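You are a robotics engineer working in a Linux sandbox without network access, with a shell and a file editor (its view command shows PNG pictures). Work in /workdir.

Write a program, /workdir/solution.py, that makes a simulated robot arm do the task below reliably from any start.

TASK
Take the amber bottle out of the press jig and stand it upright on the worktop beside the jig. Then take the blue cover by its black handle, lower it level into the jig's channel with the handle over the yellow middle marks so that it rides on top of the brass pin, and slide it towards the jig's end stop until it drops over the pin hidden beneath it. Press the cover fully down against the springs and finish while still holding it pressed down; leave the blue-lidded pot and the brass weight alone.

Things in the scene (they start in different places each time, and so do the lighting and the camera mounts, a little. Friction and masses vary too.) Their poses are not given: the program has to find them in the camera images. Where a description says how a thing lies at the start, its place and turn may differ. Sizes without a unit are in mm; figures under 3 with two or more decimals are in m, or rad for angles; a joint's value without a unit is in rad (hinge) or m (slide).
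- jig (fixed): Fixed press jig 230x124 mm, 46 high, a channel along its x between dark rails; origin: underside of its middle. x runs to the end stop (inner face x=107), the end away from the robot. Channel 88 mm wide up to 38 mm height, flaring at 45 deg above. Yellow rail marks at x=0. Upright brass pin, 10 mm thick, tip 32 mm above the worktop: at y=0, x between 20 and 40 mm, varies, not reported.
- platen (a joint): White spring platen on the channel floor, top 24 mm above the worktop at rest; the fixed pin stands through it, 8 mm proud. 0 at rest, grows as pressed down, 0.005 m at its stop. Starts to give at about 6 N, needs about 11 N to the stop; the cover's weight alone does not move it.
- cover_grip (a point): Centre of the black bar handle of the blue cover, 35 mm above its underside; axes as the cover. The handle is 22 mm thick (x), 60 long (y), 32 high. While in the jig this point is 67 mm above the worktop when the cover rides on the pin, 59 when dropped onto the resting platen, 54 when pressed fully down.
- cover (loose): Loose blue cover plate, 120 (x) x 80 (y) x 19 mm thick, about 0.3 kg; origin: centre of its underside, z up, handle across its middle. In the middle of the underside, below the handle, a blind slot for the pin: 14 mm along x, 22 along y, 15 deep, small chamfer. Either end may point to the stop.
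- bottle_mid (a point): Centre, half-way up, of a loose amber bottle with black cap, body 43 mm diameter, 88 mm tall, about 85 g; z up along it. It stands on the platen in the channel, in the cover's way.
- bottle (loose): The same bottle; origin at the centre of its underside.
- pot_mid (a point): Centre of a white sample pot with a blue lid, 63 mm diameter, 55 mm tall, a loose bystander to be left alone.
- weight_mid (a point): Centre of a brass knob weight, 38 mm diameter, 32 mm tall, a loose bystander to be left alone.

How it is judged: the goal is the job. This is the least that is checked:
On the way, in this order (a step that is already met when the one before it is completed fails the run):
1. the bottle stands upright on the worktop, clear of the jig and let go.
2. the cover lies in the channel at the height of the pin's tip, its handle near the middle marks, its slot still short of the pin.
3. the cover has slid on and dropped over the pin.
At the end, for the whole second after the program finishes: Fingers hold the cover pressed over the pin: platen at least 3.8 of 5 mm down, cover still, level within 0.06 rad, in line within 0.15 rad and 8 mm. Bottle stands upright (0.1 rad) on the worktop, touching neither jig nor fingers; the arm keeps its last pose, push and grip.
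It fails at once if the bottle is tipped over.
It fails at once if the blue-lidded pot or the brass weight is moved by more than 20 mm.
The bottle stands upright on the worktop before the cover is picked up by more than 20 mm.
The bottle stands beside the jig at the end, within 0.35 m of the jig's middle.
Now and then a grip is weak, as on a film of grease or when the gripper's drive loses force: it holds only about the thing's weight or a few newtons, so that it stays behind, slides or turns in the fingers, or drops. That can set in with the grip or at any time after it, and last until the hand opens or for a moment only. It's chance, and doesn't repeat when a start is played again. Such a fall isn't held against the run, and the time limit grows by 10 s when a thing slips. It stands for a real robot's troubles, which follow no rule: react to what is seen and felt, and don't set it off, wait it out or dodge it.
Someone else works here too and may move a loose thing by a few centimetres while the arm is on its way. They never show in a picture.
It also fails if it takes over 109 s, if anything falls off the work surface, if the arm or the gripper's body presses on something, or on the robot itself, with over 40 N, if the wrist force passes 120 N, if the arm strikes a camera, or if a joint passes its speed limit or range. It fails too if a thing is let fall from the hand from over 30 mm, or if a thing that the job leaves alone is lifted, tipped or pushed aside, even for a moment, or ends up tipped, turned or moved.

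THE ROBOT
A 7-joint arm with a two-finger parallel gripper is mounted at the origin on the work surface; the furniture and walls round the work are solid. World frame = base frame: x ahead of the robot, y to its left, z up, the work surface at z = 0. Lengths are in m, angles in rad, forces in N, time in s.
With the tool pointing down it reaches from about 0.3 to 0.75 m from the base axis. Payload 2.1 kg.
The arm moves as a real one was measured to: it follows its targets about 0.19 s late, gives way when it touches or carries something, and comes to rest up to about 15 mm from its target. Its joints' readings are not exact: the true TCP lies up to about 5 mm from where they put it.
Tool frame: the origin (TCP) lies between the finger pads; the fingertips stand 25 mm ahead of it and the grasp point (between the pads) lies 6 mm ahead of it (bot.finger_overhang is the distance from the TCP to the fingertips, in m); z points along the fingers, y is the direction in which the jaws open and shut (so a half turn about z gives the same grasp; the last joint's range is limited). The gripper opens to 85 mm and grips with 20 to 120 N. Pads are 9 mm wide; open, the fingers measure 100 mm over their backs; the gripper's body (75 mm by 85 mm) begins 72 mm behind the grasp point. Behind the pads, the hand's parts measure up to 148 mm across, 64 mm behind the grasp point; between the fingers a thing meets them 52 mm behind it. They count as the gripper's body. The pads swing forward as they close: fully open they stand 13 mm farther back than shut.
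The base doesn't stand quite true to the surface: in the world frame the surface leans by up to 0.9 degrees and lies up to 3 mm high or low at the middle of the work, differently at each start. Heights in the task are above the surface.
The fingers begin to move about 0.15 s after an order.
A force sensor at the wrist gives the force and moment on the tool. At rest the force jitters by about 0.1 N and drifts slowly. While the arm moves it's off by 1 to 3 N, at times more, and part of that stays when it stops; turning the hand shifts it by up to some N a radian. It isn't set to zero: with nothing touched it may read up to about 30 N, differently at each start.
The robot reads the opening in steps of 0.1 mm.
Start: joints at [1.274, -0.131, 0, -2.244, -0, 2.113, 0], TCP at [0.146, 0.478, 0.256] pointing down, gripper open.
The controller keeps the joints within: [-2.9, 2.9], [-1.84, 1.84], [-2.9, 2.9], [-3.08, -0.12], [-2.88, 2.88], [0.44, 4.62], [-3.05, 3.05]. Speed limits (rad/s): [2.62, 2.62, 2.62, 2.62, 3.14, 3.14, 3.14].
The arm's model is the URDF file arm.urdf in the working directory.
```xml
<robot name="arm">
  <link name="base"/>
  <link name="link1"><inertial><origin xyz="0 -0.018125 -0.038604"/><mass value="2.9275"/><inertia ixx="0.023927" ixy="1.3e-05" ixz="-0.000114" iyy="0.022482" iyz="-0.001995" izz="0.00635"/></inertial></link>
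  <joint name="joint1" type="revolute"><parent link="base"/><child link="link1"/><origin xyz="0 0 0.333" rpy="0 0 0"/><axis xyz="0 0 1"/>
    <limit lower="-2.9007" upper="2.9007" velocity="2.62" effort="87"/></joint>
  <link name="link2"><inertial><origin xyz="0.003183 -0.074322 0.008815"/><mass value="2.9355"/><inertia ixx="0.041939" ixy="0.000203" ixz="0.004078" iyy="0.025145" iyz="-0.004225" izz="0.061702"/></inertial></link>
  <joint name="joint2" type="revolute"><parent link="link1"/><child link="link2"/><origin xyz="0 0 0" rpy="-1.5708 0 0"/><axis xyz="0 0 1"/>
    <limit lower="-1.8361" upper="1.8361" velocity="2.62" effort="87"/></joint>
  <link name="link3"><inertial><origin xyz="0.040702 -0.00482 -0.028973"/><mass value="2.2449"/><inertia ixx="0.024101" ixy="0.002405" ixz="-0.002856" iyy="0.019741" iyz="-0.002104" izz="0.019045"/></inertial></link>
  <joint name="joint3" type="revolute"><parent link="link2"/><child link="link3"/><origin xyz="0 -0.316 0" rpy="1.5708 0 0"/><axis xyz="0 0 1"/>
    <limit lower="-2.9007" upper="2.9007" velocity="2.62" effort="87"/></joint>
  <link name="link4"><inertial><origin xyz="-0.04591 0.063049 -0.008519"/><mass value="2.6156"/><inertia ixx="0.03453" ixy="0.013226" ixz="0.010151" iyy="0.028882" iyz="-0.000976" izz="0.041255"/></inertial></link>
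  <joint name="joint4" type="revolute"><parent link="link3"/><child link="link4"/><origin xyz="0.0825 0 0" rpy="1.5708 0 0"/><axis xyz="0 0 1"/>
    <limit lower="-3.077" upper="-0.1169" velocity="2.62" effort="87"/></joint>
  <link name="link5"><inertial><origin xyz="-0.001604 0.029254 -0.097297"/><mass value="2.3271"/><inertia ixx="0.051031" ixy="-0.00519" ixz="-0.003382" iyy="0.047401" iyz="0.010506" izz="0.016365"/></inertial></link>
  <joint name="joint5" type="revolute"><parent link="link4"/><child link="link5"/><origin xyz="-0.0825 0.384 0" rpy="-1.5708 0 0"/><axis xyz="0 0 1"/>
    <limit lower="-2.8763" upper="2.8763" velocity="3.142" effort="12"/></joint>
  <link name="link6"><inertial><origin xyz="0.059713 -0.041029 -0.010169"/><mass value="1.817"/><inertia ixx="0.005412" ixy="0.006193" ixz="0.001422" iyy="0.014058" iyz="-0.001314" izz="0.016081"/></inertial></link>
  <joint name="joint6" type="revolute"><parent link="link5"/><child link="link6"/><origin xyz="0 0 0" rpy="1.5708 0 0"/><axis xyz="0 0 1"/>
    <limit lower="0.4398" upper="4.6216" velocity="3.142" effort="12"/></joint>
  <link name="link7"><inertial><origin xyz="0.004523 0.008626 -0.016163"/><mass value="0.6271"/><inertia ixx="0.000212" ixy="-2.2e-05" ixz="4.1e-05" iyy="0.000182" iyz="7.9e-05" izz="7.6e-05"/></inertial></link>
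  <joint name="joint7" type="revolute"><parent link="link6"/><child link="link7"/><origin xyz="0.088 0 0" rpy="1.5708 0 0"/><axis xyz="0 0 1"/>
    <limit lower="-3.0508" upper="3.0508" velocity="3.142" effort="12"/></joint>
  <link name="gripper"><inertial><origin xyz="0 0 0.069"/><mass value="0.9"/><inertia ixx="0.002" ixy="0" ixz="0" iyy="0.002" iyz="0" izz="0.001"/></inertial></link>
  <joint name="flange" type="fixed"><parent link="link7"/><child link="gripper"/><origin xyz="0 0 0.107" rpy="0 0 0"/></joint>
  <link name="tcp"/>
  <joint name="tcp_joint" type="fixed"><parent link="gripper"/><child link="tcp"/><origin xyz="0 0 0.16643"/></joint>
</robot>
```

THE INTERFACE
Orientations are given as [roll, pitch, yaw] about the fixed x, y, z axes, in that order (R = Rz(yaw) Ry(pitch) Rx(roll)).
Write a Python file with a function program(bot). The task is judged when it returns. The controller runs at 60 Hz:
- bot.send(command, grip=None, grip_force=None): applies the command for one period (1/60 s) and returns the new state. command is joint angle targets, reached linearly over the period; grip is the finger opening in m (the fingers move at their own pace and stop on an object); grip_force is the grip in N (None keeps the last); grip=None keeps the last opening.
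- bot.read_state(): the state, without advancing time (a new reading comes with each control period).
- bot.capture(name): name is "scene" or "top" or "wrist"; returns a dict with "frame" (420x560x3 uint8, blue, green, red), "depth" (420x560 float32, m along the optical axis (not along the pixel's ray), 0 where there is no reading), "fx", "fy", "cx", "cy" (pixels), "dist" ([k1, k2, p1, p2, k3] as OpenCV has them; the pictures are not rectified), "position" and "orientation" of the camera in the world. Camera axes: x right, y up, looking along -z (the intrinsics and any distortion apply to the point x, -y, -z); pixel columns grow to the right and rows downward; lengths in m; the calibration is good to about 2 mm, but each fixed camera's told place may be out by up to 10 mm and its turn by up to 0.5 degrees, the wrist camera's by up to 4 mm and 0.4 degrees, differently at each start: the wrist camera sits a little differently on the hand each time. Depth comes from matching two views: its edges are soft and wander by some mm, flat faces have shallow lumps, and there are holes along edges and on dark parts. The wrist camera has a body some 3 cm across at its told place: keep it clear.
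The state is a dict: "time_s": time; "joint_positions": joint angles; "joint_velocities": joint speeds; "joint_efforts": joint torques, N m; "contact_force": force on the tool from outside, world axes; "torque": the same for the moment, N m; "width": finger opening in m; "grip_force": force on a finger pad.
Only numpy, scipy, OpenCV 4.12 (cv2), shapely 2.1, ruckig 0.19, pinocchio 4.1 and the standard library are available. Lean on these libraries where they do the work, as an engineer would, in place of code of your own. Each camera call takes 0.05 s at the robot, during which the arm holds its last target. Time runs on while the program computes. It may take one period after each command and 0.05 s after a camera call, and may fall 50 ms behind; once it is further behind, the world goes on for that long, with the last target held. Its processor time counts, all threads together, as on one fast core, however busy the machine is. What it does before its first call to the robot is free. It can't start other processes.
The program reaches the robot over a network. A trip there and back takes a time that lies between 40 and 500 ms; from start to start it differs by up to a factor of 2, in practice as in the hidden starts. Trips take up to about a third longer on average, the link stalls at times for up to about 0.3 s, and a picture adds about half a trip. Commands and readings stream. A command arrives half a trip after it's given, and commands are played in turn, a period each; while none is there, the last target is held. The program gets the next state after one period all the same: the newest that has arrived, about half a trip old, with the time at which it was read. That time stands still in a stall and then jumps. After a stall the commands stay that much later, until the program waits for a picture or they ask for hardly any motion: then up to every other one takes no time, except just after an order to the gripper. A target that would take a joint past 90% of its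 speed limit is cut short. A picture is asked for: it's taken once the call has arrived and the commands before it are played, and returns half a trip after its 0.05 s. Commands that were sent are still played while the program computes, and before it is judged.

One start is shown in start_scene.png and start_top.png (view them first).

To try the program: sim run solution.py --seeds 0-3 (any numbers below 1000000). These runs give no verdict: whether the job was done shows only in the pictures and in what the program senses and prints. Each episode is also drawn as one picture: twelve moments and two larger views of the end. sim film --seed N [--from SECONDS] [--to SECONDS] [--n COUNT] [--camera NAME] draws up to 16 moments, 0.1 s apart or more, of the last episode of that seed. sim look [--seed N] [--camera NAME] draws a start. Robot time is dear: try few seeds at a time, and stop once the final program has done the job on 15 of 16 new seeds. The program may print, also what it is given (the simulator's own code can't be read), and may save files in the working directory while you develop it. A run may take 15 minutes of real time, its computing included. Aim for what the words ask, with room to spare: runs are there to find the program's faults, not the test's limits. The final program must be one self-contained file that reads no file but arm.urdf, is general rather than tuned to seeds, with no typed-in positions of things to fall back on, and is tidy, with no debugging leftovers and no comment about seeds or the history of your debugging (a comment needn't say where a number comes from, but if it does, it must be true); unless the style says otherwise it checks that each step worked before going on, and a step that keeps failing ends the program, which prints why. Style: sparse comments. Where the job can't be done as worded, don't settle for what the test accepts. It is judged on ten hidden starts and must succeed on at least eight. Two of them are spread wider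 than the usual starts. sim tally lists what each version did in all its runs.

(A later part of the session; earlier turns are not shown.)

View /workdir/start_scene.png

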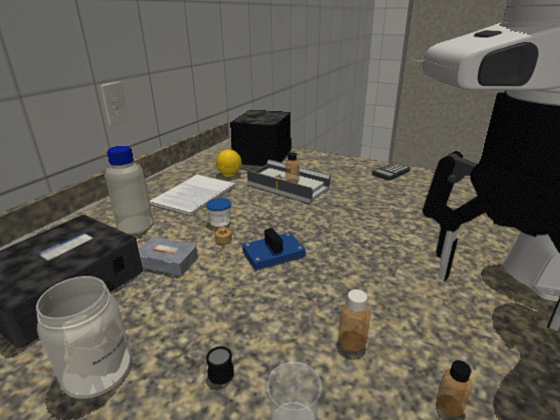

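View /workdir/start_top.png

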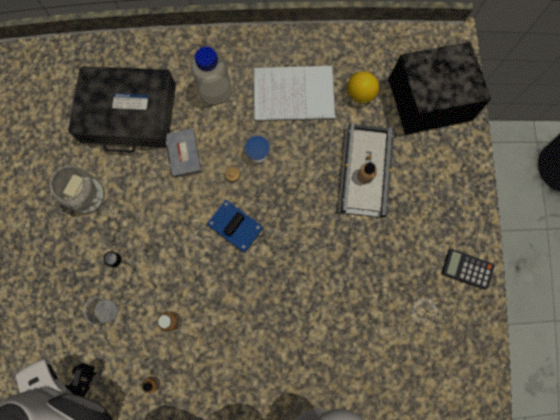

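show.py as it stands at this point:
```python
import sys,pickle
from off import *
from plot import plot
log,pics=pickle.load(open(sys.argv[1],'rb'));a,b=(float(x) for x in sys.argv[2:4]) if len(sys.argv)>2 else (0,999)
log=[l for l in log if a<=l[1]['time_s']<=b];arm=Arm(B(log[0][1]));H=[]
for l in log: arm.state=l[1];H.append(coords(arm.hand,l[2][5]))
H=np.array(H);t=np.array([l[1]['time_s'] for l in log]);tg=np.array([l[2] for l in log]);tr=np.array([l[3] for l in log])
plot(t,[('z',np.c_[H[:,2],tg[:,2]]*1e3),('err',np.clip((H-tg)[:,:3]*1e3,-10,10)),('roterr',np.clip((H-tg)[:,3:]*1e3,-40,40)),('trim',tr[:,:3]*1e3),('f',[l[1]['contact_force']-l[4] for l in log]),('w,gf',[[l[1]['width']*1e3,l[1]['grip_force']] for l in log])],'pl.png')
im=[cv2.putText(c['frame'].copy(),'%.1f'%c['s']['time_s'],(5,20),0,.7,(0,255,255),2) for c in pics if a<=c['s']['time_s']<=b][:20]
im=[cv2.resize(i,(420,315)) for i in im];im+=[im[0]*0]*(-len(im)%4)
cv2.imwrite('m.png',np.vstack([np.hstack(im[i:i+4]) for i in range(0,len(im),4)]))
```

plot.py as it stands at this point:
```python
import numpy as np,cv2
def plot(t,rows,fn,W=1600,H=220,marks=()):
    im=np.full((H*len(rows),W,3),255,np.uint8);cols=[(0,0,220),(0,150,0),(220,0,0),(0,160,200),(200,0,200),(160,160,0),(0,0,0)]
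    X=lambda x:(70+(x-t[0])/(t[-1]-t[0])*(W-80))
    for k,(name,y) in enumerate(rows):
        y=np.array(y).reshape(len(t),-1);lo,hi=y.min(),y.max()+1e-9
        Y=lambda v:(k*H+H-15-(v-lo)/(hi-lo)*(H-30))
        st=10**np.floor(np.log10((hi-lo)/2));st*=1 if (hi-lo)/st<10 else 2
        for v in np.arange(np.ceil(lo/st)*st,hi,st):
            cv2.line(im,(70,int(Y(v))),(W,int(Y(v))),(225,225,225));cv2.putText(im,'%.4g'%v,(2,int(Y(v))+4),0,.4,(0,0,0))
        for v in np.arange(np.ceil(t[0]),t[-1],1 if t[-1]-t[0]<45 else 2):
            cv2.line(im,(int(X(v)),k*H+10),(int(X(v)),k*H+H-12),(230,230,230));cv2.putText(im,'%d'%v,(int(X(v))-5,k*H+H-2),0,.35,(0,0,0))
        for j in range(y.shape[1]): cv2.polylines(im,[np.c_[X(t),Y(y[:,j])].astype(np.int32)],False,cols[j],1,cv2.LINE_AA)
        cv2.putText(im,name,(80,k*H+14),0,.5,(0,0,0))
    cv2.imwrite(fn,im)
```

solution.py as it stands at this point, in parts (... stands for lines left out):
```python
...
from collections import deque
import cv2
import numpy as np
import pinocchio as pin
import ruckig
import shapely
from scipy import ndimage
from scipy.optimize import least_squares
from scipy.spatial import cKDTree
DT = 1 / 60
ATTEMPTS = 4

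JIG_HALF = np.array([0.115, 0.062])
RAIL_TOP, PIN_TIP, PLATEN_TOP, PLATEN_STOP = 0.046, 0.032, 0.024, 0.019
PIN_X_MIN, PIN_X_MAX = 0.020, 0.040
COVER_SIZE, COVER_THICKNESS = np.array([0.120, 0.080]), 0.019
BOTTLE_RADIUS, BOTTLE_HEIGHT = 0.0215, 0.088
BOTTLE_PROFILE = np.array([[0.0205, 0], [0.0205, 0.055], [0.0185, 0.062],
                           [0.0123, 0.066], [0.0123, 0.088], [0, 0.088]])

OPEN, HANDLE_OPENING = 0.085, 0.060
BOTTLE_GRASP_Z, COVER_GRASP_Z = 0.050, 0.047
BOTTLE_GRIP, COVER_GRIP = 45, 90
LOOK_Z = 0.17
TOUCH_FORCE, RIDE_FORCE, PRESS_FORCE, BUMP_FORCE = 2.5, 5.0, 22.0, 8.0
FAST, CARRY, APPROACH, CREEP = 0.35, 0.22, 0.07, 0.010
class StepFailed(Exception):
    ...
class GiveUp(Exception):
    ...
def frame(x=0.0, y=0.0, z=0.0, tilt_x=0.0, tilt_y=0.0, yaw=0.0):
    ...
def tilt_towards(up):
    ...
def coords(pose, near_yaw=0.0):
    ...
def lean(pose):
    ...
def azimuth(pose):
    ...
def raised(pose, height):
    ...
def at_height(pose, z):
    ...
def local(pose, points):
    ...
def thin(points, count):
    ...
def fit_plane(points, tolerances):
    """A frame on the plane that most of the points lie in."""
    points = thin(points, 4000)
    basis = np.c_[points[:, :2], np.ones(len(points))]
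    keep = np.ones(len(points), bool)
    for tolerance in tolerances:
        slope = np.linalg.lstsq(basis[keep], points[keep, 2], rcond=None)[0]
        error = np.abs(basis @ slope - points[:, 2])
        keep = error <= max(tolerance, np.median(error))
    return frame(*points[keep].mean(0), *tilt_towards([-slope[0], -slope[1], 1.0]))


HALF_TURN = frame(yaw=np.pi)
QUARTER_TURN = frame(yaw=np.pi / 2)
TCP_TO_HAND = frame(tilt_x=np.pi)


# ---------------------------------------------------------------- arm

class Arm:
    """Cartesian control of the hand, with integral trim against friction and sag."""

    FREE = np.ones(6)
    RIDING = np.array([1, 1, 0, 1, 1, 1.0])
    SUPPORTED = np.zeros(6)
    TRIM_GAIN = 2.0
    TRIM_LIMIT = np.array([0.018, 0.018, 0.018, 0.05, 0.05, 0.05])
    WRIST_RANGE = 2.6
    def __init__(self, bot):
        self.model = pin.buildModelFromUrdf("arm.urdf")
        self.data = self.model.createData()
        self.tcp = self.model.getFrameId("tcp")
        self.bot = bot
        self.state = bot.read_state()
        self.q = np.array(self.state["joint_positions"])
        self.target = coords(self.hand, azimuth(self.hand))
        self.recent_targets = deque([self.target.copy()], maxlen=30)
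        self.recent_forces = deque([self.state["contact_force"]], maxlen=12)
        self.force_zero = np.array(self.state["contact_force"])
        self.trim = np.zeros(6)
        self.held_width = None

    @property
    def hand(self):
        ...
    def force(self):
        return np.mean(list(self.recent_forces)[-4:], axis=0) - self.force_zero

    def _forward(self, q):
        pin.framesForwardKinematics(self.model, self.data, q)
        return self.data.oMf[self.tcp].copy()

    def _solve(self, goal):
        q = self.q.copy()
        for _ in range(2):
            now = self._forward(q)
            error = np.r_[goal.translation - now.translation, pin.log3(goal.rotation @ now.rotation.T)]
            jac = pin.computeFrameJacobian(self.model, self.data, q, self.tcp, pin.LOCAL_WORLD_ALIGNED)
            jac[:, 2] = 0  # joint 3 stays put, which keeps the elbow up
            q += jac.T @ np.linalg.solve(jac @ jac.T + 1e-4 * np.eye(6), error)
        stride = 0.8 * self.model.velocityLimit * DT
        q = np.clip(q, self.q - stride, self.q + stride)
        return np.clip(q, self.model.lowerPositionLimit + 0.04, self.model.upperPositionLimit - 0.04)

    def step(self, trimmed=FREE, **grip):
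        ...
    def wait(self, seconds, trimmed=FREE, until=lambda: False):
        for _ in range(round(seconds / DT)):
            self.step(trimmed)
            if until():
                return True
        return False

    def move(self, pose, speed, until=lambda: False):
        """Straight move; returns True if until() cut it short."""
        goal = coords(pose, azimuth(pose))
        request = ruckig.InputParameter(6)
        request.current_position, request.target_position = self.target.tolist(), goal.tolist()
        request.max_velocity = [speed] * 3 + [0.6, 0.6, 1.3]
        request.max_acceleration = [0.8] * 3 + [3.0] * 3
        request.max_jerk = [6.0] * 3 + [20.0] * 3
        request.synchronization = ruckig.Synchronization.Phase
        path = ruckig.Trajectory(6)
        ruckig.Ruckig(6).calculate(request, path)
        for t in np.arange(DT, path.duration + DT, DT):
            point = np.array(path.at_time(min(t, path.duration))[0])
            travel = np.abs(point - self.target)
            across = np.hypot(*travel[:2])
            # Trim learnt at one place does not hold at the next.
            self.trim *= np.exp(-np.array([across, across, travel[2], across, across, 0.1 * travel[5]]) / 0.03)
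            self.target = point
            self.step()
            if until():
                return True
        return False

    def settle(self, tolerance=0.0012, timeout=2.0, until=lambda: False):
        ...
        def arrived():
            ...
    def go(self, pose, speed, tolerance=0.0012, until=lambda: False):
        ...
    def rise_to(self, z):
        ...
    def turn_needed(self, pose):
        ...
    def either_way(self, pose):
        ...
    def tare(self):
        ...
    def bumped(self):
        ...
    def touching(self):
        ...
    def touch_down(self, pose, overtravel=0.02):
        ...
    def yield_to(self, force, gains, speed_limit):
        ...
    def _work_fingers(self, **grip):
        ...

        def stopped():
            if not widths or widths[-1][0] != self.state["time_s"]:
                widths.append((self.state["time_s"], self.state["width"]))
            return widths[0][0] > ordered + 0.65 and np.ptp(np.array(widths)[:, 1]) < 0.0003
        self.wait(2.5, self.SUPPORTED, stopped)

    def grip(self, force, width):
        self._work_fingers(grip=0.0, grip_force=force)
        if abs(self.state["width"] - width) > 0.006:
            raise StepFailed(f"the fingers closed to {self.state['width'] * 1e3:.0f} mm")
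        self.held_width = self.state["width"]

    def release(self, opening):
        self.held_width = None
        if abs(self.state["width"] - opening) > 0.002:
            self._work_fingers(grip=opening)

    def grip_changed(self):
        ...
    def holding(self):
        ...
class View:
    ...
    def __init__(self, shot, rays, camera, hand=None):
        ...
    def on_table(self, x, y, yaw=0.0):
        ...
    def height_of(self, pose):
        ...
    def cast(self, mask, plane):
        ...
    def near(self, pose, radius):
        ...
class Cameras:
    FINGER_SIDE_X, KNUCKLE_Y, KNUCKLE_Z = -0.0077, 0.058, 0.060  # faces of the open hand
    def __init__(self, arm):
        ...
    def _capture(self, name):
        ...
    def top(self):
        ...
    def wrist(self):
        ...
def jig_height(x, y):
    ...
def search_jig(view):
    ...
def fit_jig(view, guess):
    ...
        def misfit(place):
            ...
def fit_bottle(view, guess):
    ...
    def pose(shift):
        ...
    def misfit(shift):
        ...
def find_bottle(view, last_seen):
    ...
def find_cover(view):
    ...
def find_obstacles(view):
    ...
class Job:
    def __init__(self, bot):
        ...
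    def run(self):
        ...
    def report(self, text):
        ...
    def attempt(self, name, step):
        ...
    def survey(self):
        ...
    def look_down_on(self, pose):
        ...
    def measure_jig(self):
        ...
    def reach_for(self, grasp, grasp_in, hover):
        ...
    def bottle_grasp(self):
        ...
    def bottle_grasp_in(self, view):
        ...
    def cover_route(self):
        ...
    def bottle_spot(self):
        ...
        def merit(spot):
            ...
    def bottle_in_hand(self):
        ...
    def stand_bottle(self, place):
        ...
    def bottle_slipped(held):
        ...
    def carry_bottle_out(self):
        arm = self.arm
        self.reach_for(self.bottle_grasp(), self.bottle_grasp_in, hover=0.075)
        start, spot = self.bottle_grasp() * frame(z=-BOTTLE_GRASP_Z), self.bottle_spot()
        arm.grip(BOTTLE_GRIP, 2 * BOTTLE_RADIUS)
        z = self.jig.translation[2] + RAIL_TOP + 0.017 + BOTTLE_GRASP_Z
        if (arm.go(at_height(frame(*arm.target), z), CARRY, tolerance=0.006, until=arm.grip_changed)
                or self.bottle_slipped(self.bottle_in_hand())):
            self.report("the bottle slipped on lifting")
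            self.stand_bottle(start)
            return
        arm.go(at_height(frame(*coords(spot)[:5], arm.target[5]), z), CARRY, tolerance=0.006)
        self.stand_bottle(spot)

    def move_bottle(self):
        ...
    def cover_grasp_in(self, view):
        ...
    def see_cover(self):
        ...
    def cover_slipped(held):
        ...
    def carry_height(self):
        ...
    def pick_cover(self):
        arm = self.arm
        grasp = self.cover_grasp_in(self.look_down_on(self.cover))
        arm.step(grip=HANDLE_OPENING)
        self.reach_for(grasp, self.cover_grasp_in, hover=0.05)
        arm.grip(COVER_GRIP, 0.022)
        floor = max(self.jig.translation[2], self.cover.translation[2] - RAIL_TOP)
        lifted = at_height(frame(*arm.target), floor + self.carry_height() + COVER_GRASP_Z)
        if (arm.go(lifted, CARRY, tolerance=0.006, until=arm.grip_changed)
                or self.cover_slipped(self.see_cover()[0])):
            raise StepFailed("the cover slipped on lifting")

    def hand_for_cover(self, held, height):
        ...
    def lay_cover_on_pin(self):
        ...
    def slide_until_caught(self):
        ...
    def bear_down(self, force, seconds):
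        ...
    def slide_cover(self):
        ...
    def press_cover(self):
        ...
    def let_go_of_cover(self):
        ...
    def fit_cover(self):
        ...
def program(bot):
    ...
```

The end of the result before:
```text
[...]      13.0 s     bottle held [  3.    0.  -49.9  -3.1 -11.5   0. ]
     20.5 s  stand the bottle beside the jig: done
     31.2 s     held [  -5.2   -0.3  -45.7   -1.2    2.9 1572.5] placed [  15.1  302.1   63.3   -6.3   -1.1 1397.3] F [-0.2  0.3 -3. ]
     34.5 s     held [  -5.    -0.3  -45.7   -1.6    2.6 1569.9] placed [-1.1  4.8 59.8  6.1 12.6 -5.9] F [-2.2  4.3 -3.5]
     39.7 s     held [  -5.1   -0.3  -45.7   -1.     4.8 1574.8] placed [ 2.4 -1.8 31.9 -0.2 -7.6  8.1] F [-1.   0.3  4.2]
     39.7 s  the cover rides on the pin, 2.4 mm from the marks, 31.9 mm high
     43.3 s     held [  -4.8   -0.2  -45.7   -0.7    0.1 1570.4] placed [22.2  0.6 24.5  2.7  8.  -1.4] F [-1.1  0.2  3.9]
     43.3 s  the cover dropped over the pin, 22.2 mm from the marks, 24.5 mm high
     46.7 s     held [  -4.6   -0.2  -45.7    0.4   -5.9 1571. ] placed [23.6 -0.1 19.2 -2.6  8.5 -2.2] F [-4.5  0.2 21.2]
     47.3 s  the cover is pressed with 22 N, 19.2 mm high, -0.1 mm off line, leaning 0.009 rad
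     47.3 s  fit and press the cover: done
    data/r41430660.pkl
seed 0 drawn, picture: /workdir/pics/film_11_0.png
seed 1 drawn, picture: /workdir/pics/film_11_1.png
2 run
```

```bash
cd /workdir; python3 show.py data/r46065589.pkl
```

View /workdir/pl.png

View /workdir/m.png

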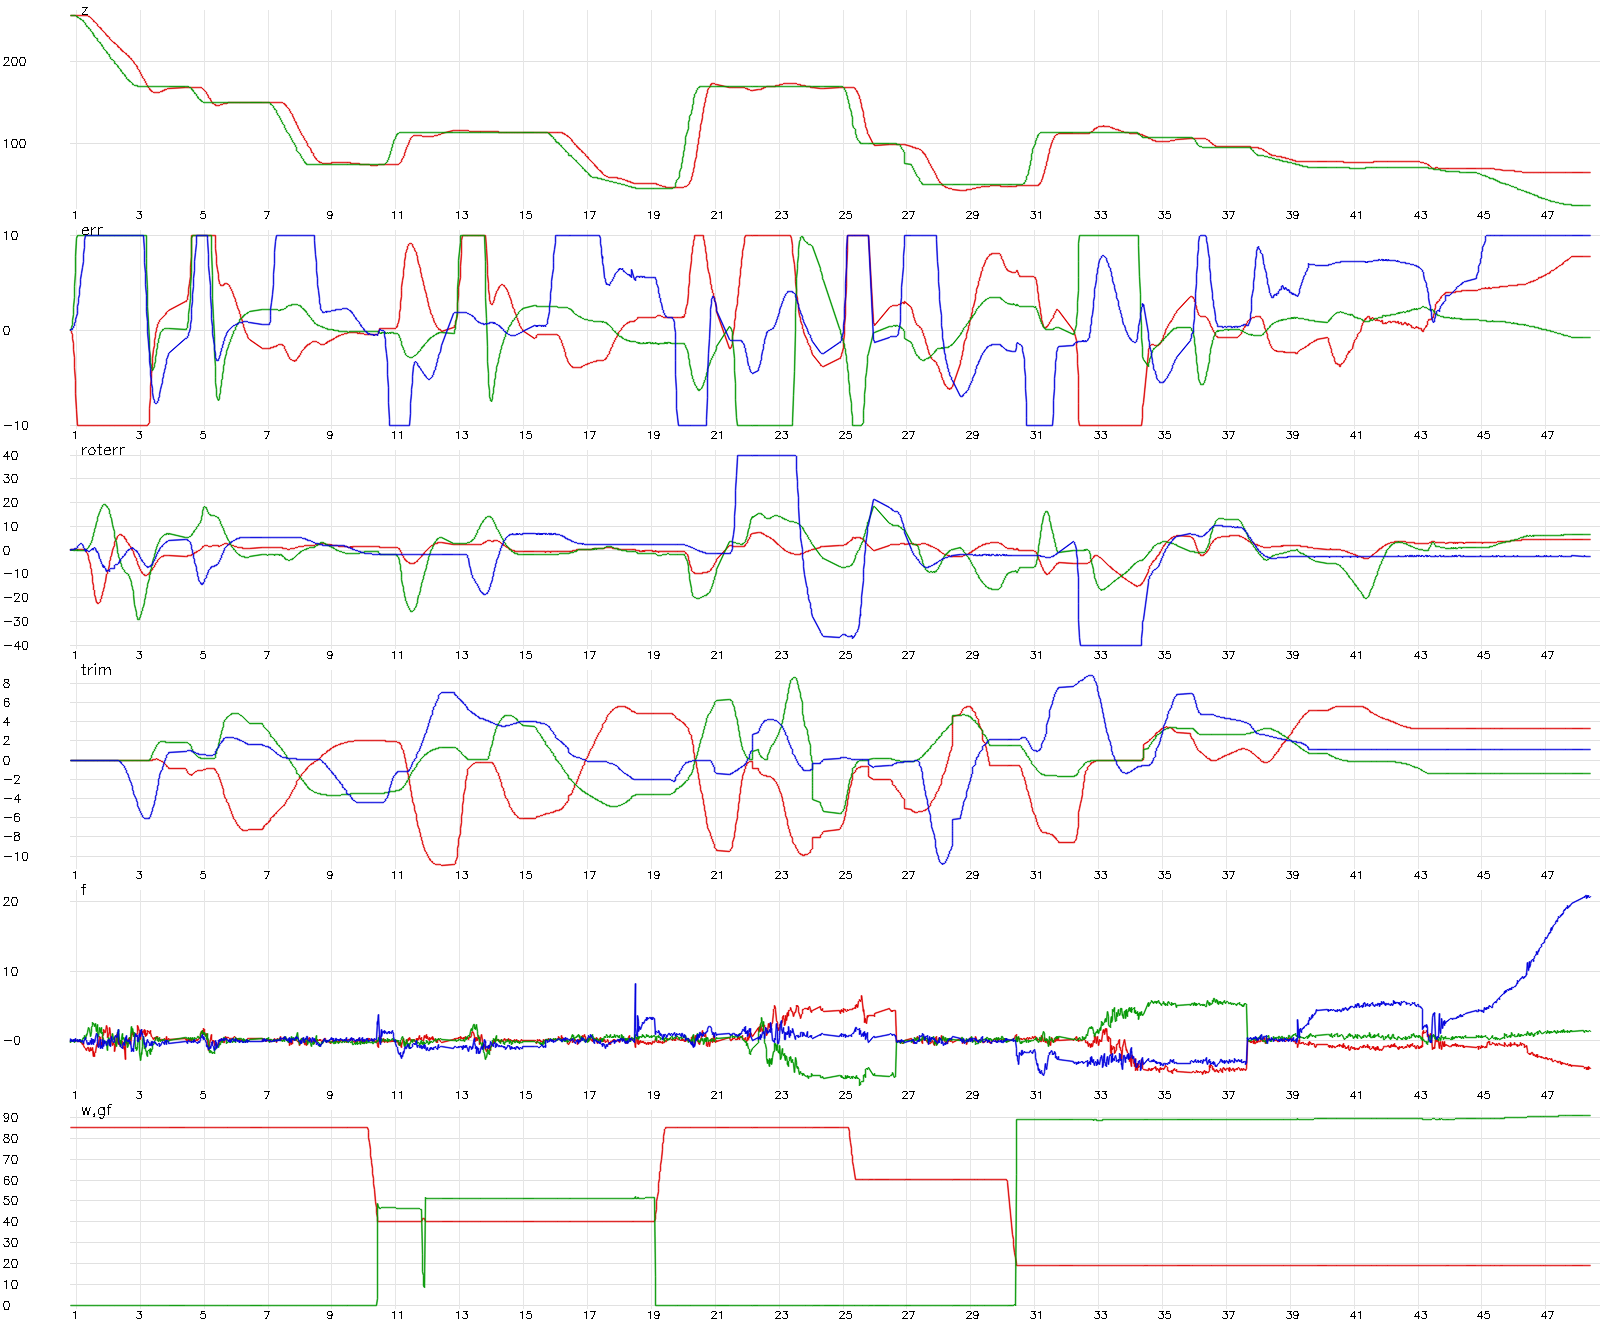

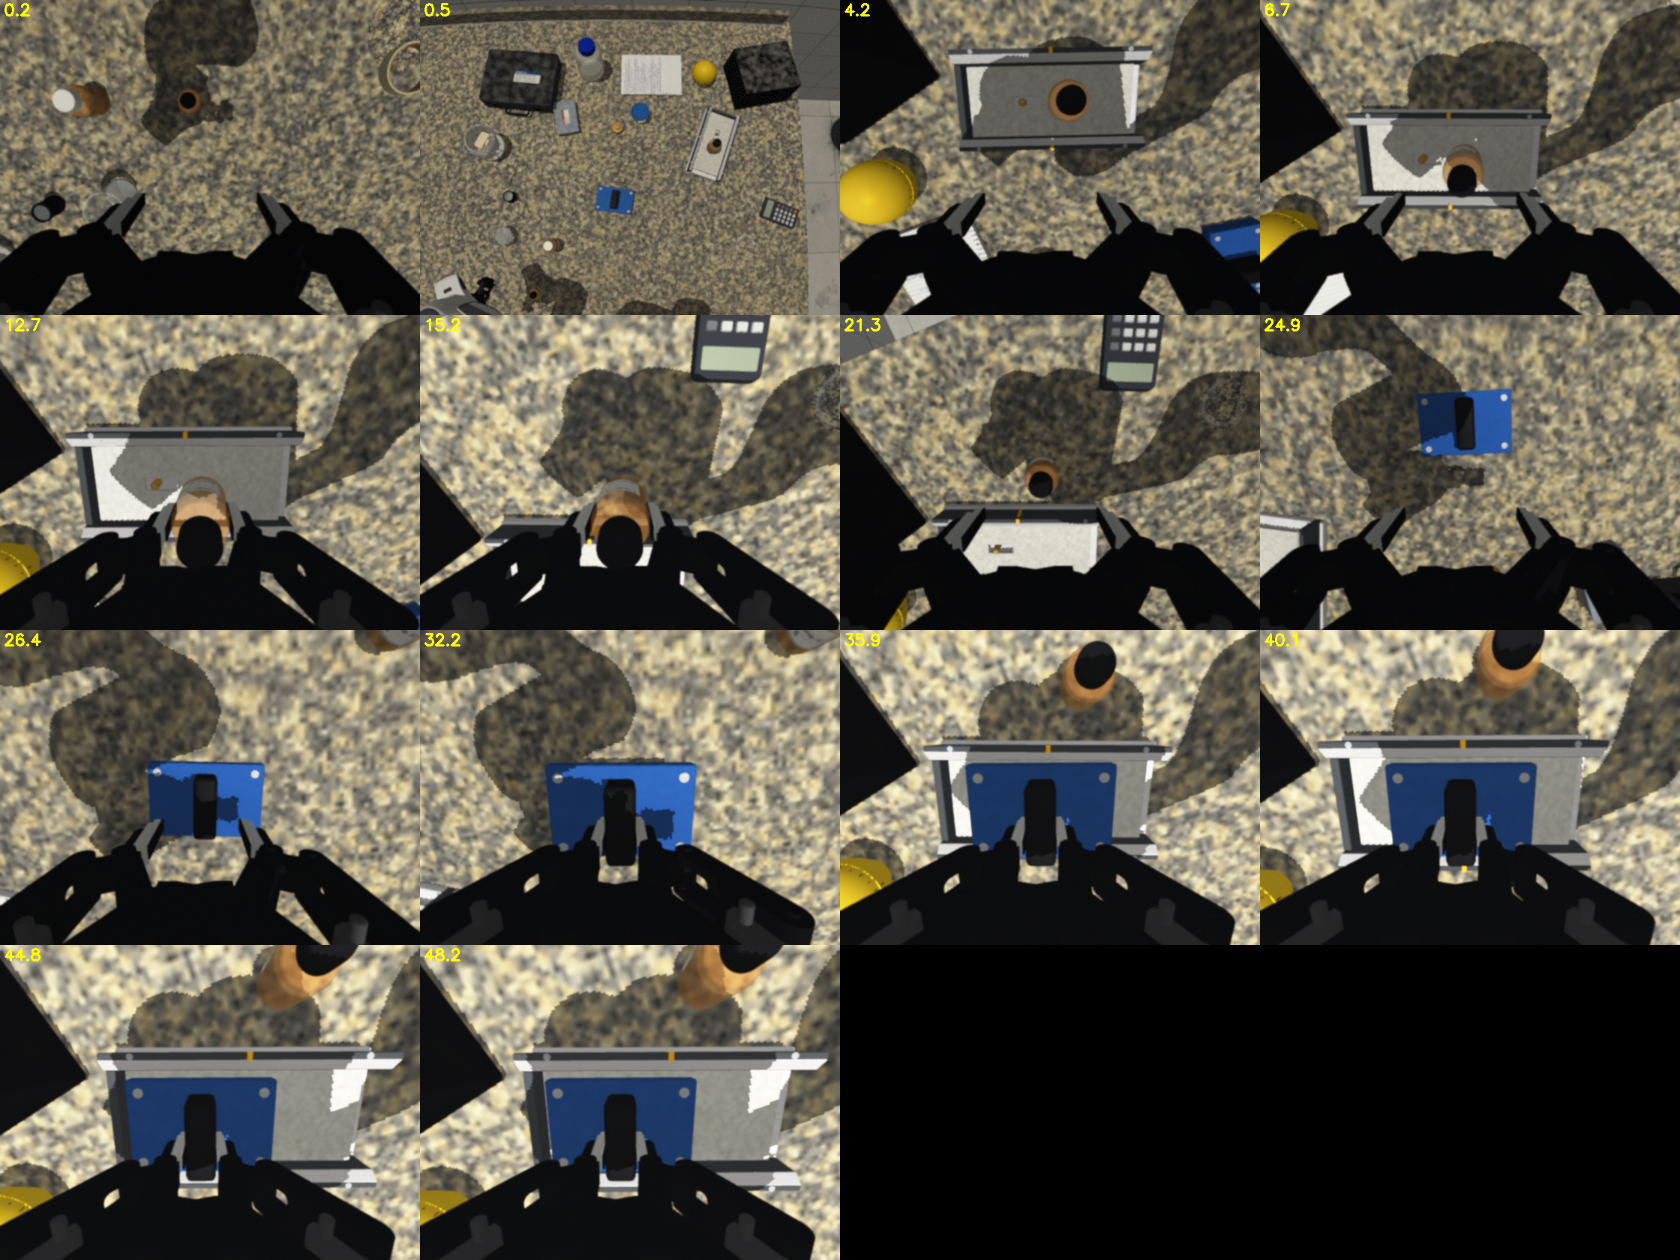

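```bash
cd /workdir; cat > ident.py <<'E'
import pickle,numpy as np,pinocchio as pin,glob
from plot import plot
np.set_printoptions(precision=3,suppress=True,linewidth=170)
m=pin.buildModelFromUrdf('arm.urdf');D=m.createData();F=m.getFrameId('tcp')
for f in ['data/p1.pkl']+glob.glob('data/r*.pkl'):
    log,pics=pickle.load(open(f,'rb'));log=log[:1500]
    qc=np.array([l[0] for l in log]);q=np.array([l[1]['joint_positions'] for l in log]);v=np.array([l[1]['joint_velocities'] for l in log])
    tau=np.array([l[1]['joint_efforts']-pin.computeGeneralizedGravity(m,D,l[1]['joint_positions']) for l in log])
    J=np.array([pin.computeFrameJacobian(m,D,a,F,pin.LOCAL_WORLD_ALIGNED) for a in q])
    Jf=np.array([pin.computeFrameJacobian(m,D,a,m.getFrameId('gripper'),pin.LOCAL_WORLD_ALIGNED) for a in q])
    for nm,JJ in (('tcp',J),('flange',Jf)):
      best=[]
      for d in range(4,24):
        e=qc[:-d]-q[d:];j=JJ[d:];cols=[]
        for x in (e,-v[d:]):
            cols+=[x*np.eye(7)[k] for k in range(7)]
            cols+=[np.einsum('nij,nik,nk->nj',j[:,s],j[:,s],x) for s in (slice(0,3),slice(3,6))]
        cols+=[np.ones_like(e)*np.eye(7)[k] for k in range(7)]
        ok=abs(v[d:]).max(1)<.3
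        A=np.stack([c[ok].ravel() for c in cols],1);y=tau[d:][ok].ravel();w=np.ones(len(y))
        for i in range(6):
            k=np.linalg.lstsq(A*w[:,None],y*w,rcond=None)[0];r=A@k-y;w=1/np.sqrt(1+(r/.1)**2)
        best.append((np.median(abs(r)),d,k))
      r,d,k=min(best,key=lambda b:b[0]);print(f,nm,r,d,'\n',k[:9],'\n',k[9:18],'\n',k[18:])
    if 'p1' in f: plot(np.arange(len(q))/60,[('j%d'%(i+1),np.c_[np.clip(tau[:,i],-3,3),np.clip(v[:,i]*10,-1,1)]) for i in range(7)],'pl.png')
E
python3 ident.py
```

View /workdir/pl.png

```text
data/p1.pkl tcp 0.057285845558143755 18 
 [  51.547   43.534   35.947   29.259 -651.404   32.136    9.484  350.555   15.173] 
 [ 6.591  8.683 -1.609  6.381 -6.257  3.08   1.021 33.478  2.008] 
 [-0.044 -0.102 -0.044 -0.501 -0.013 -0.254 -0.036]
data/p1.pkl flange 0.0438587946343757 18 
 [ 48.043  26.893  39.643  23.848  50.972  25.021   7.562 450.741  17.46 ] 
 [ 5.794  7.125  4.815  5.347 -7.613  1.966  0.814 42.175  2.261] 
 [-0.084 -0.225 -0.086 -0.208  0.01  -0.046 -0.032]
data/r46065589.pkl tcp 0.10154036001789729 13 
 [104.077  56.036  14.662  19.351  34.575  19.247  11.104 181.534  12.085] 
 [21.515 15.976  4.327  3.241  3.783  1.461  2.04   4.748  1.538] 
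 [-0.455  0.294 -0.307 -0.323  0.027  0.037 -0.028]
data/r46065589.pkl flange 0.05252894456923041 15 
 [ 40.778  27.284  48.937  25.349  35.636  24.331   9.601 411.085  15.542] 
 [ 5.321  7.446  6.137  5.588 10.367  1.876  1.199 36.173  1.713] 
 [-0.333  0.041 -0.205  0.025 -0.001 -0.001 -0.031]
data/r41430660.pkl tcp 0.07069832717225548 15 
 [ 50.245  54.224  33.289  27.781  33.86   17.875  10.311 180.385  13.412] 
 [ 8.649 11.45  -6.58   3.718  5.364  1.564  1.464 13.024  1.916] 
 [ 0.203  0.373  0.218 -0.147 -0.019  0.036 -0.03 ]
data/r41430660.pkl flange 0.05988619212980678 17 
 [ 26.999  28.117  74.211  26.107  35.147  24.84   10.207 398.19   15.248] 
 [ 1.979  7.106 12.018  5.807  5.154  2.053  1.271 36.733  1.719] 
 [ 0.073  0.234  0.031  0.169 -0.004  0.005 -0.038]
```

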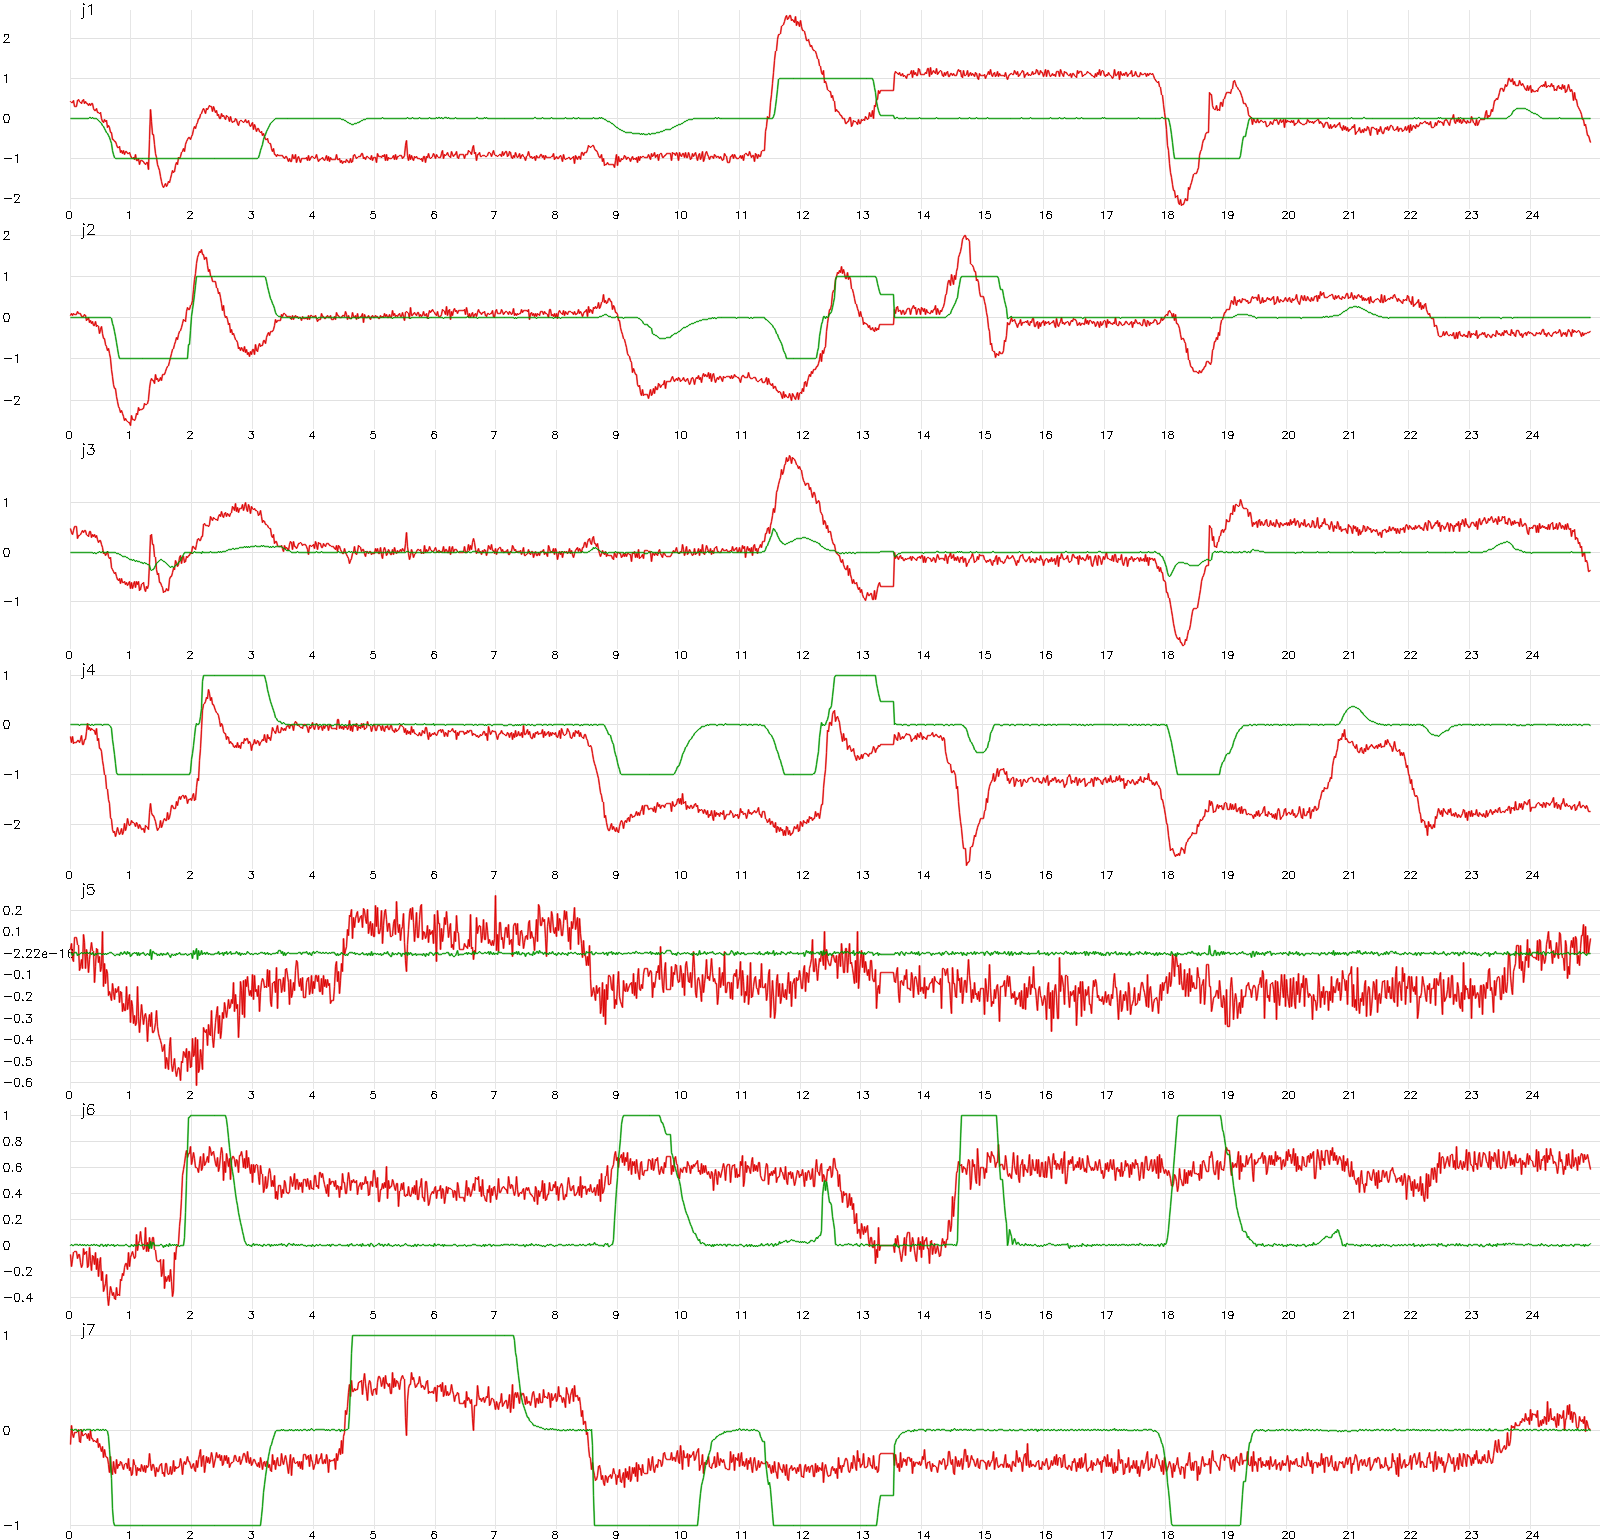

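```bash
cd /workdir; cat > ident2.py <<'E'
import pickle,numpy as np,pinocchio as pin,glob
from scipy.signal import savgol_filter as sg
np.set_printoptions(precision=2,suppress=True,linewidth=170)
m=pin.buildModelFromUrdf('arm.urdf');D=m.createData()
for f in ['data/p1.pkl']+glob.glob('data/r*.pkl'):
    log,pics=pickle.load(open(f,'rb'));log=[l for l in log if l[1]['time_s']<29]
    t,i=np.unique([l[1]['time_s'] for l in log],return_index=True);log=[log[k] for k in i]
    q,v,tau=[np.array([l[1][k] for l in log]) for k in('joint_positions','joint_velocities','joint_efforts')]
    a=sg(np.gradient(v,t,axis=0),5,1,axis=0)
    r=tau-np.array([pin.rnea(m,D,*x).copy() for x in zip(q,v,a)]);K=[]
    for j in range(7):
        ok=abs(v[:,j])>.01;A=np.c_[np.sign(v[ok,j]),np.ones(ok.sum()),v[ok,j],a[ok,j]]
        k=np.linalg.lstsq(A,r[ok,j],rcond=None)[0];K.append(np.r_[k,(A@k-r[ok,j]).std() if ok.any() else 0])
    print(f,'fric,bias,visc,arm,res\n',np.array(K).T)
E
python3 ident2.py
```

```text
data/p1.pkl fric,bias,visc,arm,res
 [[ 0.82  0.96  0.18  0.82  0.    0.31  0.36]
 [ 0.2  -0.57  0.1  -0.96  0.    0.31  0.  ]
 [ 0.02 -0.31  4.85  0.01  0.    0.03  0.03]
 [-0.04  0.06 -0.35  0.13  0.    0.03  0.04]
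 [ 0.29  0.14  0.22  0.13  0.    0.07  0.06]]
data/r46065589.pkl fric,bias,visc,arm,res
 [[  0.88   1.15   0.9    0.81   0.38   0.8    0.35]
 [ -0.2   -0.33  -0.37  -0.65  -0.38  -0.09   0.  ]
 [ -0.16  -0.07 -11.77   0.1    4.34  -0.21   0.03]
 [  0.15   0.09   0.39   0.16   0.03   0.03   0.04]
 [  0.37   0.26   0.28   0.24   0.06   0.09   0.06]]
data/r41430660.pkl fric,bias,visc,arm,res
 [[ 0.77  1.09  0.57  0.77  0.87  0.74  0.36]
 [ 0.18 -0.28  0.05 -0.49  0.03  0.01  0.  ]
 [ 0.16 -0.35  1.78  0.57  3.11 -0.04  0.03]
 [ 0.19  0.17  0.07  0.19  0.1   0.03  0.04]
 [ 0.12  0.31  0.14  0.23  0.08  0.1   0.06]]
```

```bash
cd /workdir; cp solution.py v1.py; python3 - <<'E'
s=open('solution.py').read()
def rep(a,b):
    global s
    assert s.count(a)==1,a
    s=s.replace(a,b)
rep('''    """Cartesian control of the hand, with integral trim against friction and sag."""
''','''    """Cartesian control of the hand: friction, damping and inertia are fed forward, the rest is trimmed."""

    JOINT_STIFFNESS = np.diag([40, 30, 50, 25, 35, 25, 10.0])
    FLANGE_STIFFNESS = np.diag([400, 400, 400, 15, 15, 15.0])
    JOINT_DAMPING = np.diag([4, 6, 5, 5, 3, 2, 1.0])
    FLANGE_DAMPING = np.diag([37, 37, 37, 2, 2, 2.0])
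    FRICTION = np.array([0.75, 0.95, 0.7, 0.75, 0.75, 0.65, 0.33])
    TORQUE_BIAS = np.array([0, -0.4, 0, -0.7, 0, 0, 0])
''')
rep("TRIM_GAIN = 2.0","TRIM_GAIN = 1.3\n    WIN = 30\n    Q0 = 0.002\n    DEC = 0.2")
rep('''        self.tcp = self.model.getFrameId("tcp")
''','''        self.tcp, self.flange = self.model.getFrameId("tcp"), self.model.getFrameId("gripper")
''')
rep('''        self.target = coords(self.hand, azi''','''        self.command = self.q.copy()
        self.friction_sense = np.zeros(7)
        self.target = coords(self.hand, azi''')
rep("maxlen=30","maxlen=self.WIN")
rep('''        self.trim = np.zeros(6)
        self.held_width = None
''','''        self.trim = np.zeros(6)
        self.backlog = 0.0
        self.held_width, self.load = None, 0.0
''')
a=s.index("    def _solve");b=s.index("    def wait")
s=s[:a]+'''    def _jacobian(self, q, link):
        return pin.computeFrameJacobian(self.model, self.data, q, link, pin.LOCAL_WORLD_ALIGNED)

    def _to_joints(self, q, twist):
        jac = self._jacobian(q, self.tcp)
        jac[:, 2] = 0  # joint 3 stays put, which keeps the elbow up
        return jac.T @ np.linalg.solve(jac @ jac.T + 1e-4 * np.eye(6), twist)

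    def _solve(self, goal):
        q = self.q.copy()
        for _ in range(2):
            now = self._forward(q)
            q += self._to_joints(q, np.r_[goal.translation - now.translation,
                                          pin.log3(goal.rotation @ now.rotation.T)])
        return q

    def _lead(self, velocity, acceleration):
        """How far the joint targets must lead for the arm's springs to supply the torque needed."""
        jac = self._jacobian(self.q, self.flange)
        stiffness = self.JOINT_STIFFNESS + jac.T @ self.FLANGE_STIFFNESS @ jac
        damping = self.JOINT_DAMPING + jac.T @ self.FLANGE_DAMPING @ jac
        torque = (self.TORQUE_BIAS + self.FRICTION * self.friction_sense + jac[2] * self.load
                  + damping @ self._to_joints(self.q, velocity)
                  + pin.crba(self.model, self.data, self.q) @ self._to_joints(self.q, acceleration))
        return np.linalg.solve(stiffness, torque)

    def _update_trim(self, axes):
        # Readings come late, so only an error outside the span of the recent targets counts.
        self.recent_targets.append(self.target.copy())
        recent = np.array(self.recent_targets)[-round(self.WIN + self.backlog / DT):]
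        now = coords(self.hand, self.target[5])
        error = np.clip(now, recent.min(0), recent.max(0)) - now
        error = np.clip(error, -self.TRIM_LIMIT / 4, self.TRIM_LIMIT / 4)
        self.trim = np.clip(self.trim + self.TRIM_GAIN * DT * axes * error, -self.TRIM_LIMIT, self.TRIM_LIMIT)

    def step(self, trimmed=FREE, velocity=STILL, acceleration=STILL, **grip):
        self._update_trim(trimmed)
        self.q = self._solve(frame(*(self.target + self.trim)) * TCP_TO_HAND)
        turned = self._to_joints(self.q, velocity) * DT
        self.friction_sense = np.clip(self.friction_sense + turned / self.Q0, -1, 1)
        stride = 0.8 * self.model.velocityLimit * DT
        command = np.clip(self.q + self._lead(velocity, acceleration), self.command - stride, self.command + stride)
        self.command = np.clip(command, self.model.lowerPositionLimit + 0.04, self.model.upperPositionLimit - 0.04)
        before, self.state = self.state, self.bot.send(self.command, **grip)
        self.recent_forces.append(self.state["contact_force"])
        stalled = self.state["time_s"] == before["time_s"]
        self.backlog = min(self.backlog + 1.5 * DT, 0.5) if stalled else max(self.backlog - 0.15 * DT, 0)

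'''+s[b:]
rep("maxlen=self.WIN","maxlen=70")
rep("    SUPPORTED = np.zeros(6)\n","    SUPPORTED = STILL = np.zeros(6)\n")
a=s.index("            point = np.array(path.at_time");b=s.index("            if until():",a)
s=s[:a]+'''            point, velocity, acceleration = np.array(path.at_time(min(t, path.duration)))
            # Trim learnt at one place does not hold at the next.
            self.trim *= np.exp(-np.linalg.norm((point - self.target)[:3]) / self.DEC)
            self.target = point
            self.step(self.FREE, velocity, acceleration)
'''+s[b:]
rep("[0.8] * 3 + [3.0] * 3","[min(0.6, 4 * speed)] * 3 + [1.0, 1.0, 2.0]")
rep("[6.0] * 3 + [20.0] * 3","[3.0] * 3 + [10.0] * 3")
rep('''    def grip(self, force, width):''','''    def grip(self, force, width, weight):''')
rep('''        if abs(self.state["width"] - width) > 0.006:''','''        if not -0.008 < self.state["width"] - width < 0.004:''')
rep('''        self.held_width = self.state["width"]''','''        self.held_width, self.load = self.state["width"], weight''')
rep('''        self.held_width = None
        if abs''','''        self.held_width, self.load = None, 0.0
        if abs''')
rep("2 * BOTTLE_RADIUS)","2 * BOTTLE_RADIUS, BOTTLE_WEIGHT)")
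rep("COVER_GRIP, 0.022)","COVER_GRIP, HANDLE_THICKNESS, COVER_WEIGHT)")
rep("BOTTLE_RADIUS, BOTTLE_HEIGHT = 0.0215, 0.088","HANDLE_THICKNESS, COVER_WEIGHT = 0.022, 2.9\nBOTTLE_RADIUS, BOTTLE_HEIGHT, BOTTLE_WEIGHT = 0.0215, 0.088, 0.8")
open('solution.py','w').write(s)
E
cat > armsim.py <<'E'
import numpy as np,pinocchio as pin,sys,importlib
from multiprocessing import Pool
np.set_printoptions(precision=1,suppress=True,linewidth=170)
class Bot:
    def __init__(s,seed):
        s.r=r=np.random.default_rng(seed);s.m=pin.buildModelFromUrdf('arm.urdf');s.d=s.m.createData();s.F=s.m.getFrameId('gripper')
        s.q=np.array([1.274,-.131,0,-2.244,0,2.113,0]);s.v=np.zeros(7);s.t=0;s.c=s.q.copy()
        s.f=np.array([.85,1.05,.8,.8,.85,.72,.36])*r.uniform(.85,1.15,7);s.b=np.array([0,-.4,0,-.7,0,0,0])+r.uniform(-1,1,7)*[.25,.3,.3,.3,.1,.1,0]
        s.n=r.integers(4,8);s.Q=[s.c]*(s.n+3);s.S=[s.st()]*s.n;s.stall=0;s.last=s.S[0]
    def st(s):return dict(time_s=s.t,joint_positions=s.q.copy(),joint_velocities=s.v.copy(),contact_force=np.zeros(3),width=.085)
    def read_state(s):return s.last
    def send(s,c,**k):
        s.Q.append(c.copy())
        if s.r.random()<1/1200:s.stall=18
        if not s.stall:
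            s.c=s.Q.pop(0)
            if len(s.Q)>s.n+3 and abs(s.Q[0]-s.c).max()<2e-4:s.c=s.Q.pop(0)
        h=1/120
        for i in range(2):
            J=pin.computeFrameJacobian(s.m,s.d,s.q,s.F,pin.LOCAL_WORLD_ALIGNED)
            K=np.diag([40,30,50,25,35,25,10.])+J.T@np.diag([400]*3+[15]*3)@J;D=np.diag([4,6,5,5,3,2,1.])+J.T@np.diag([37]*3+[2]*3)@J
            M=pin.crba(s.m,s.d,s.q)+np.diag([.15]*4+[.04]*3);cor=pin.nonLinearEffects(s.m,s.d,s.q,s.v).copy()-pin.computeGeneralizedGravity(s.m,s.d,s.q)
            A=M/h+D;b=M@s.v/h+K@(s.c-s.q)-s.b-cor;v=s.v.copy()
            for it in range(12):
                for j in range(7):
                    x=b[j]-A[j]@v+A[j,j]*v[j];v[j]=(x-max(-s.f[j],min(s.f[j],x)))/A[j,j]
            s.v=v;s.q=s.q+h*v
        s.t+=1/60;s.S.append(s.st());x=s.S.pop(0)
        if s.stall:s.stall-=1
        else:s.last=x
        return s.last
def run(a):
    mod,par,seed=a;S=importlib.import_module(mod);A=type('A',(S.Arm,),par);b=Bot(seed);arm=A(b);r=np.random.default_rng(seed);out=[]
    for k in range(2):
        P=S.frame(r.uniform(.42,.62),(-.2,.2)[k],.06,*r.uniform(-.015,.015,2),r.uniform(.5,1.8))
        arm.go(P*S.frame(.065,0,.11),.35,.01);arm.wait(.3);t0=b.t
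        arm.go(P*S.frame(z=.06),.22,.003);t1=b.t;arm.wait(.4);E=[]
        def u():E.append(S.coords(P.actInv(arm.hand)));return False
        arm.go(P,.07,until=u);E=np.array(E)*1e3;low=E[E[:,2]<30]
        out.append([t1-t0,b.t-t1,np.hypot(*low[:,:2].T).max(),-E[:,2].min(),np.linalg.norm(E[-1,:2]),abs(E[-1,2]),abs(E[-1,3:]).max()])
    return out
if __name__=='__main__':
    print('t_hover t_desc maxlat overshoot endlat endz endrot')
    for mod,par in eval(sys.argv[1]):
        with Pool(4) as p:o=np.vstack(p.map(run,[(mod,par,s) for s in range(16)]))
        print(mod,par,o.mean(0),o.max(0))
E
OMP_NUM_THREADS=1 python3 armsim.py "[('v1',{})]+[('solution',p) for p in [{},{'TRIM_GAIN':0},{'TRIM_GAIN':.8},{'TRIM_GAIN':2},{'DEC':.05},{'DEC':1},{'Q0':.0007},{'Q0':.005},{'WIN':22}]]"
```

```text
t_hover t_desc maxlat overshoot endlat endz endrot
v1 {} [ 1.9  2.9  6.6  4.3  3.8  3.4 10.7] [ 2.7  3.5 18.6 23.2 18.4 23.1 58.4]
solution {} [ 1.1  2.   1.3 -0.3  1.   0.7  1.4] [2.5 3.6 3.5 3.  1.9 3.  6.8]
solution {'TRIM_GAIN': 0} [ 1.1  2.6  1.4 -0.4  1.3  0.6  2.3] [2.8 3.6 2.9 1.  2.7 1.2 3.9]
solution {'TRIM_GAIN': 0.8} [ 1.1  1.9  1.  -0.5  0.8  0.6  1.2] [2.1 3.  2.  0.6 1.5 1.2 4.4]
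solution {'TRIM_GAIN': 2} [1.4 2.5 2.8 1.8 1.5 1.2 4.6] [ 2.9  3.6 10.   8.9  6.3  7.8 35.2]
solution {'DEC': 0.05} [ 1.1  1.9  1.1 -0.4  0.8  0.6  1.4] [2.3 2.6 2.1 0.8 1.5 1.2 4.2]
solution {'DEC': 1} [1.4 2.4 2.1 0.8 1.4 1.5 1.8] [2.8 3.6 6.1 9.5 4.9 9.5 8.1]
solution {'Q0': 0.0007} [ 1.1  2.   1.2 -0.3  0.9  0.7  1.4] [ 2.5  3.6  3.3  2.8  1.8  2.8 12. ]
solution {'Q0': 0.005} [ 1.2  2.2  1.6 -0.   1.1  0.8  1.5] [2.8 3.6 3.4 5.2 3.2 4.9 5.2]
solution {'WIN': 22} [ 1.2  2.1  1.4 -0.1  1.1  0.8  1.6] [ 2.7  3.6  3.4  6.1  1.9  5.9 10.3]
```

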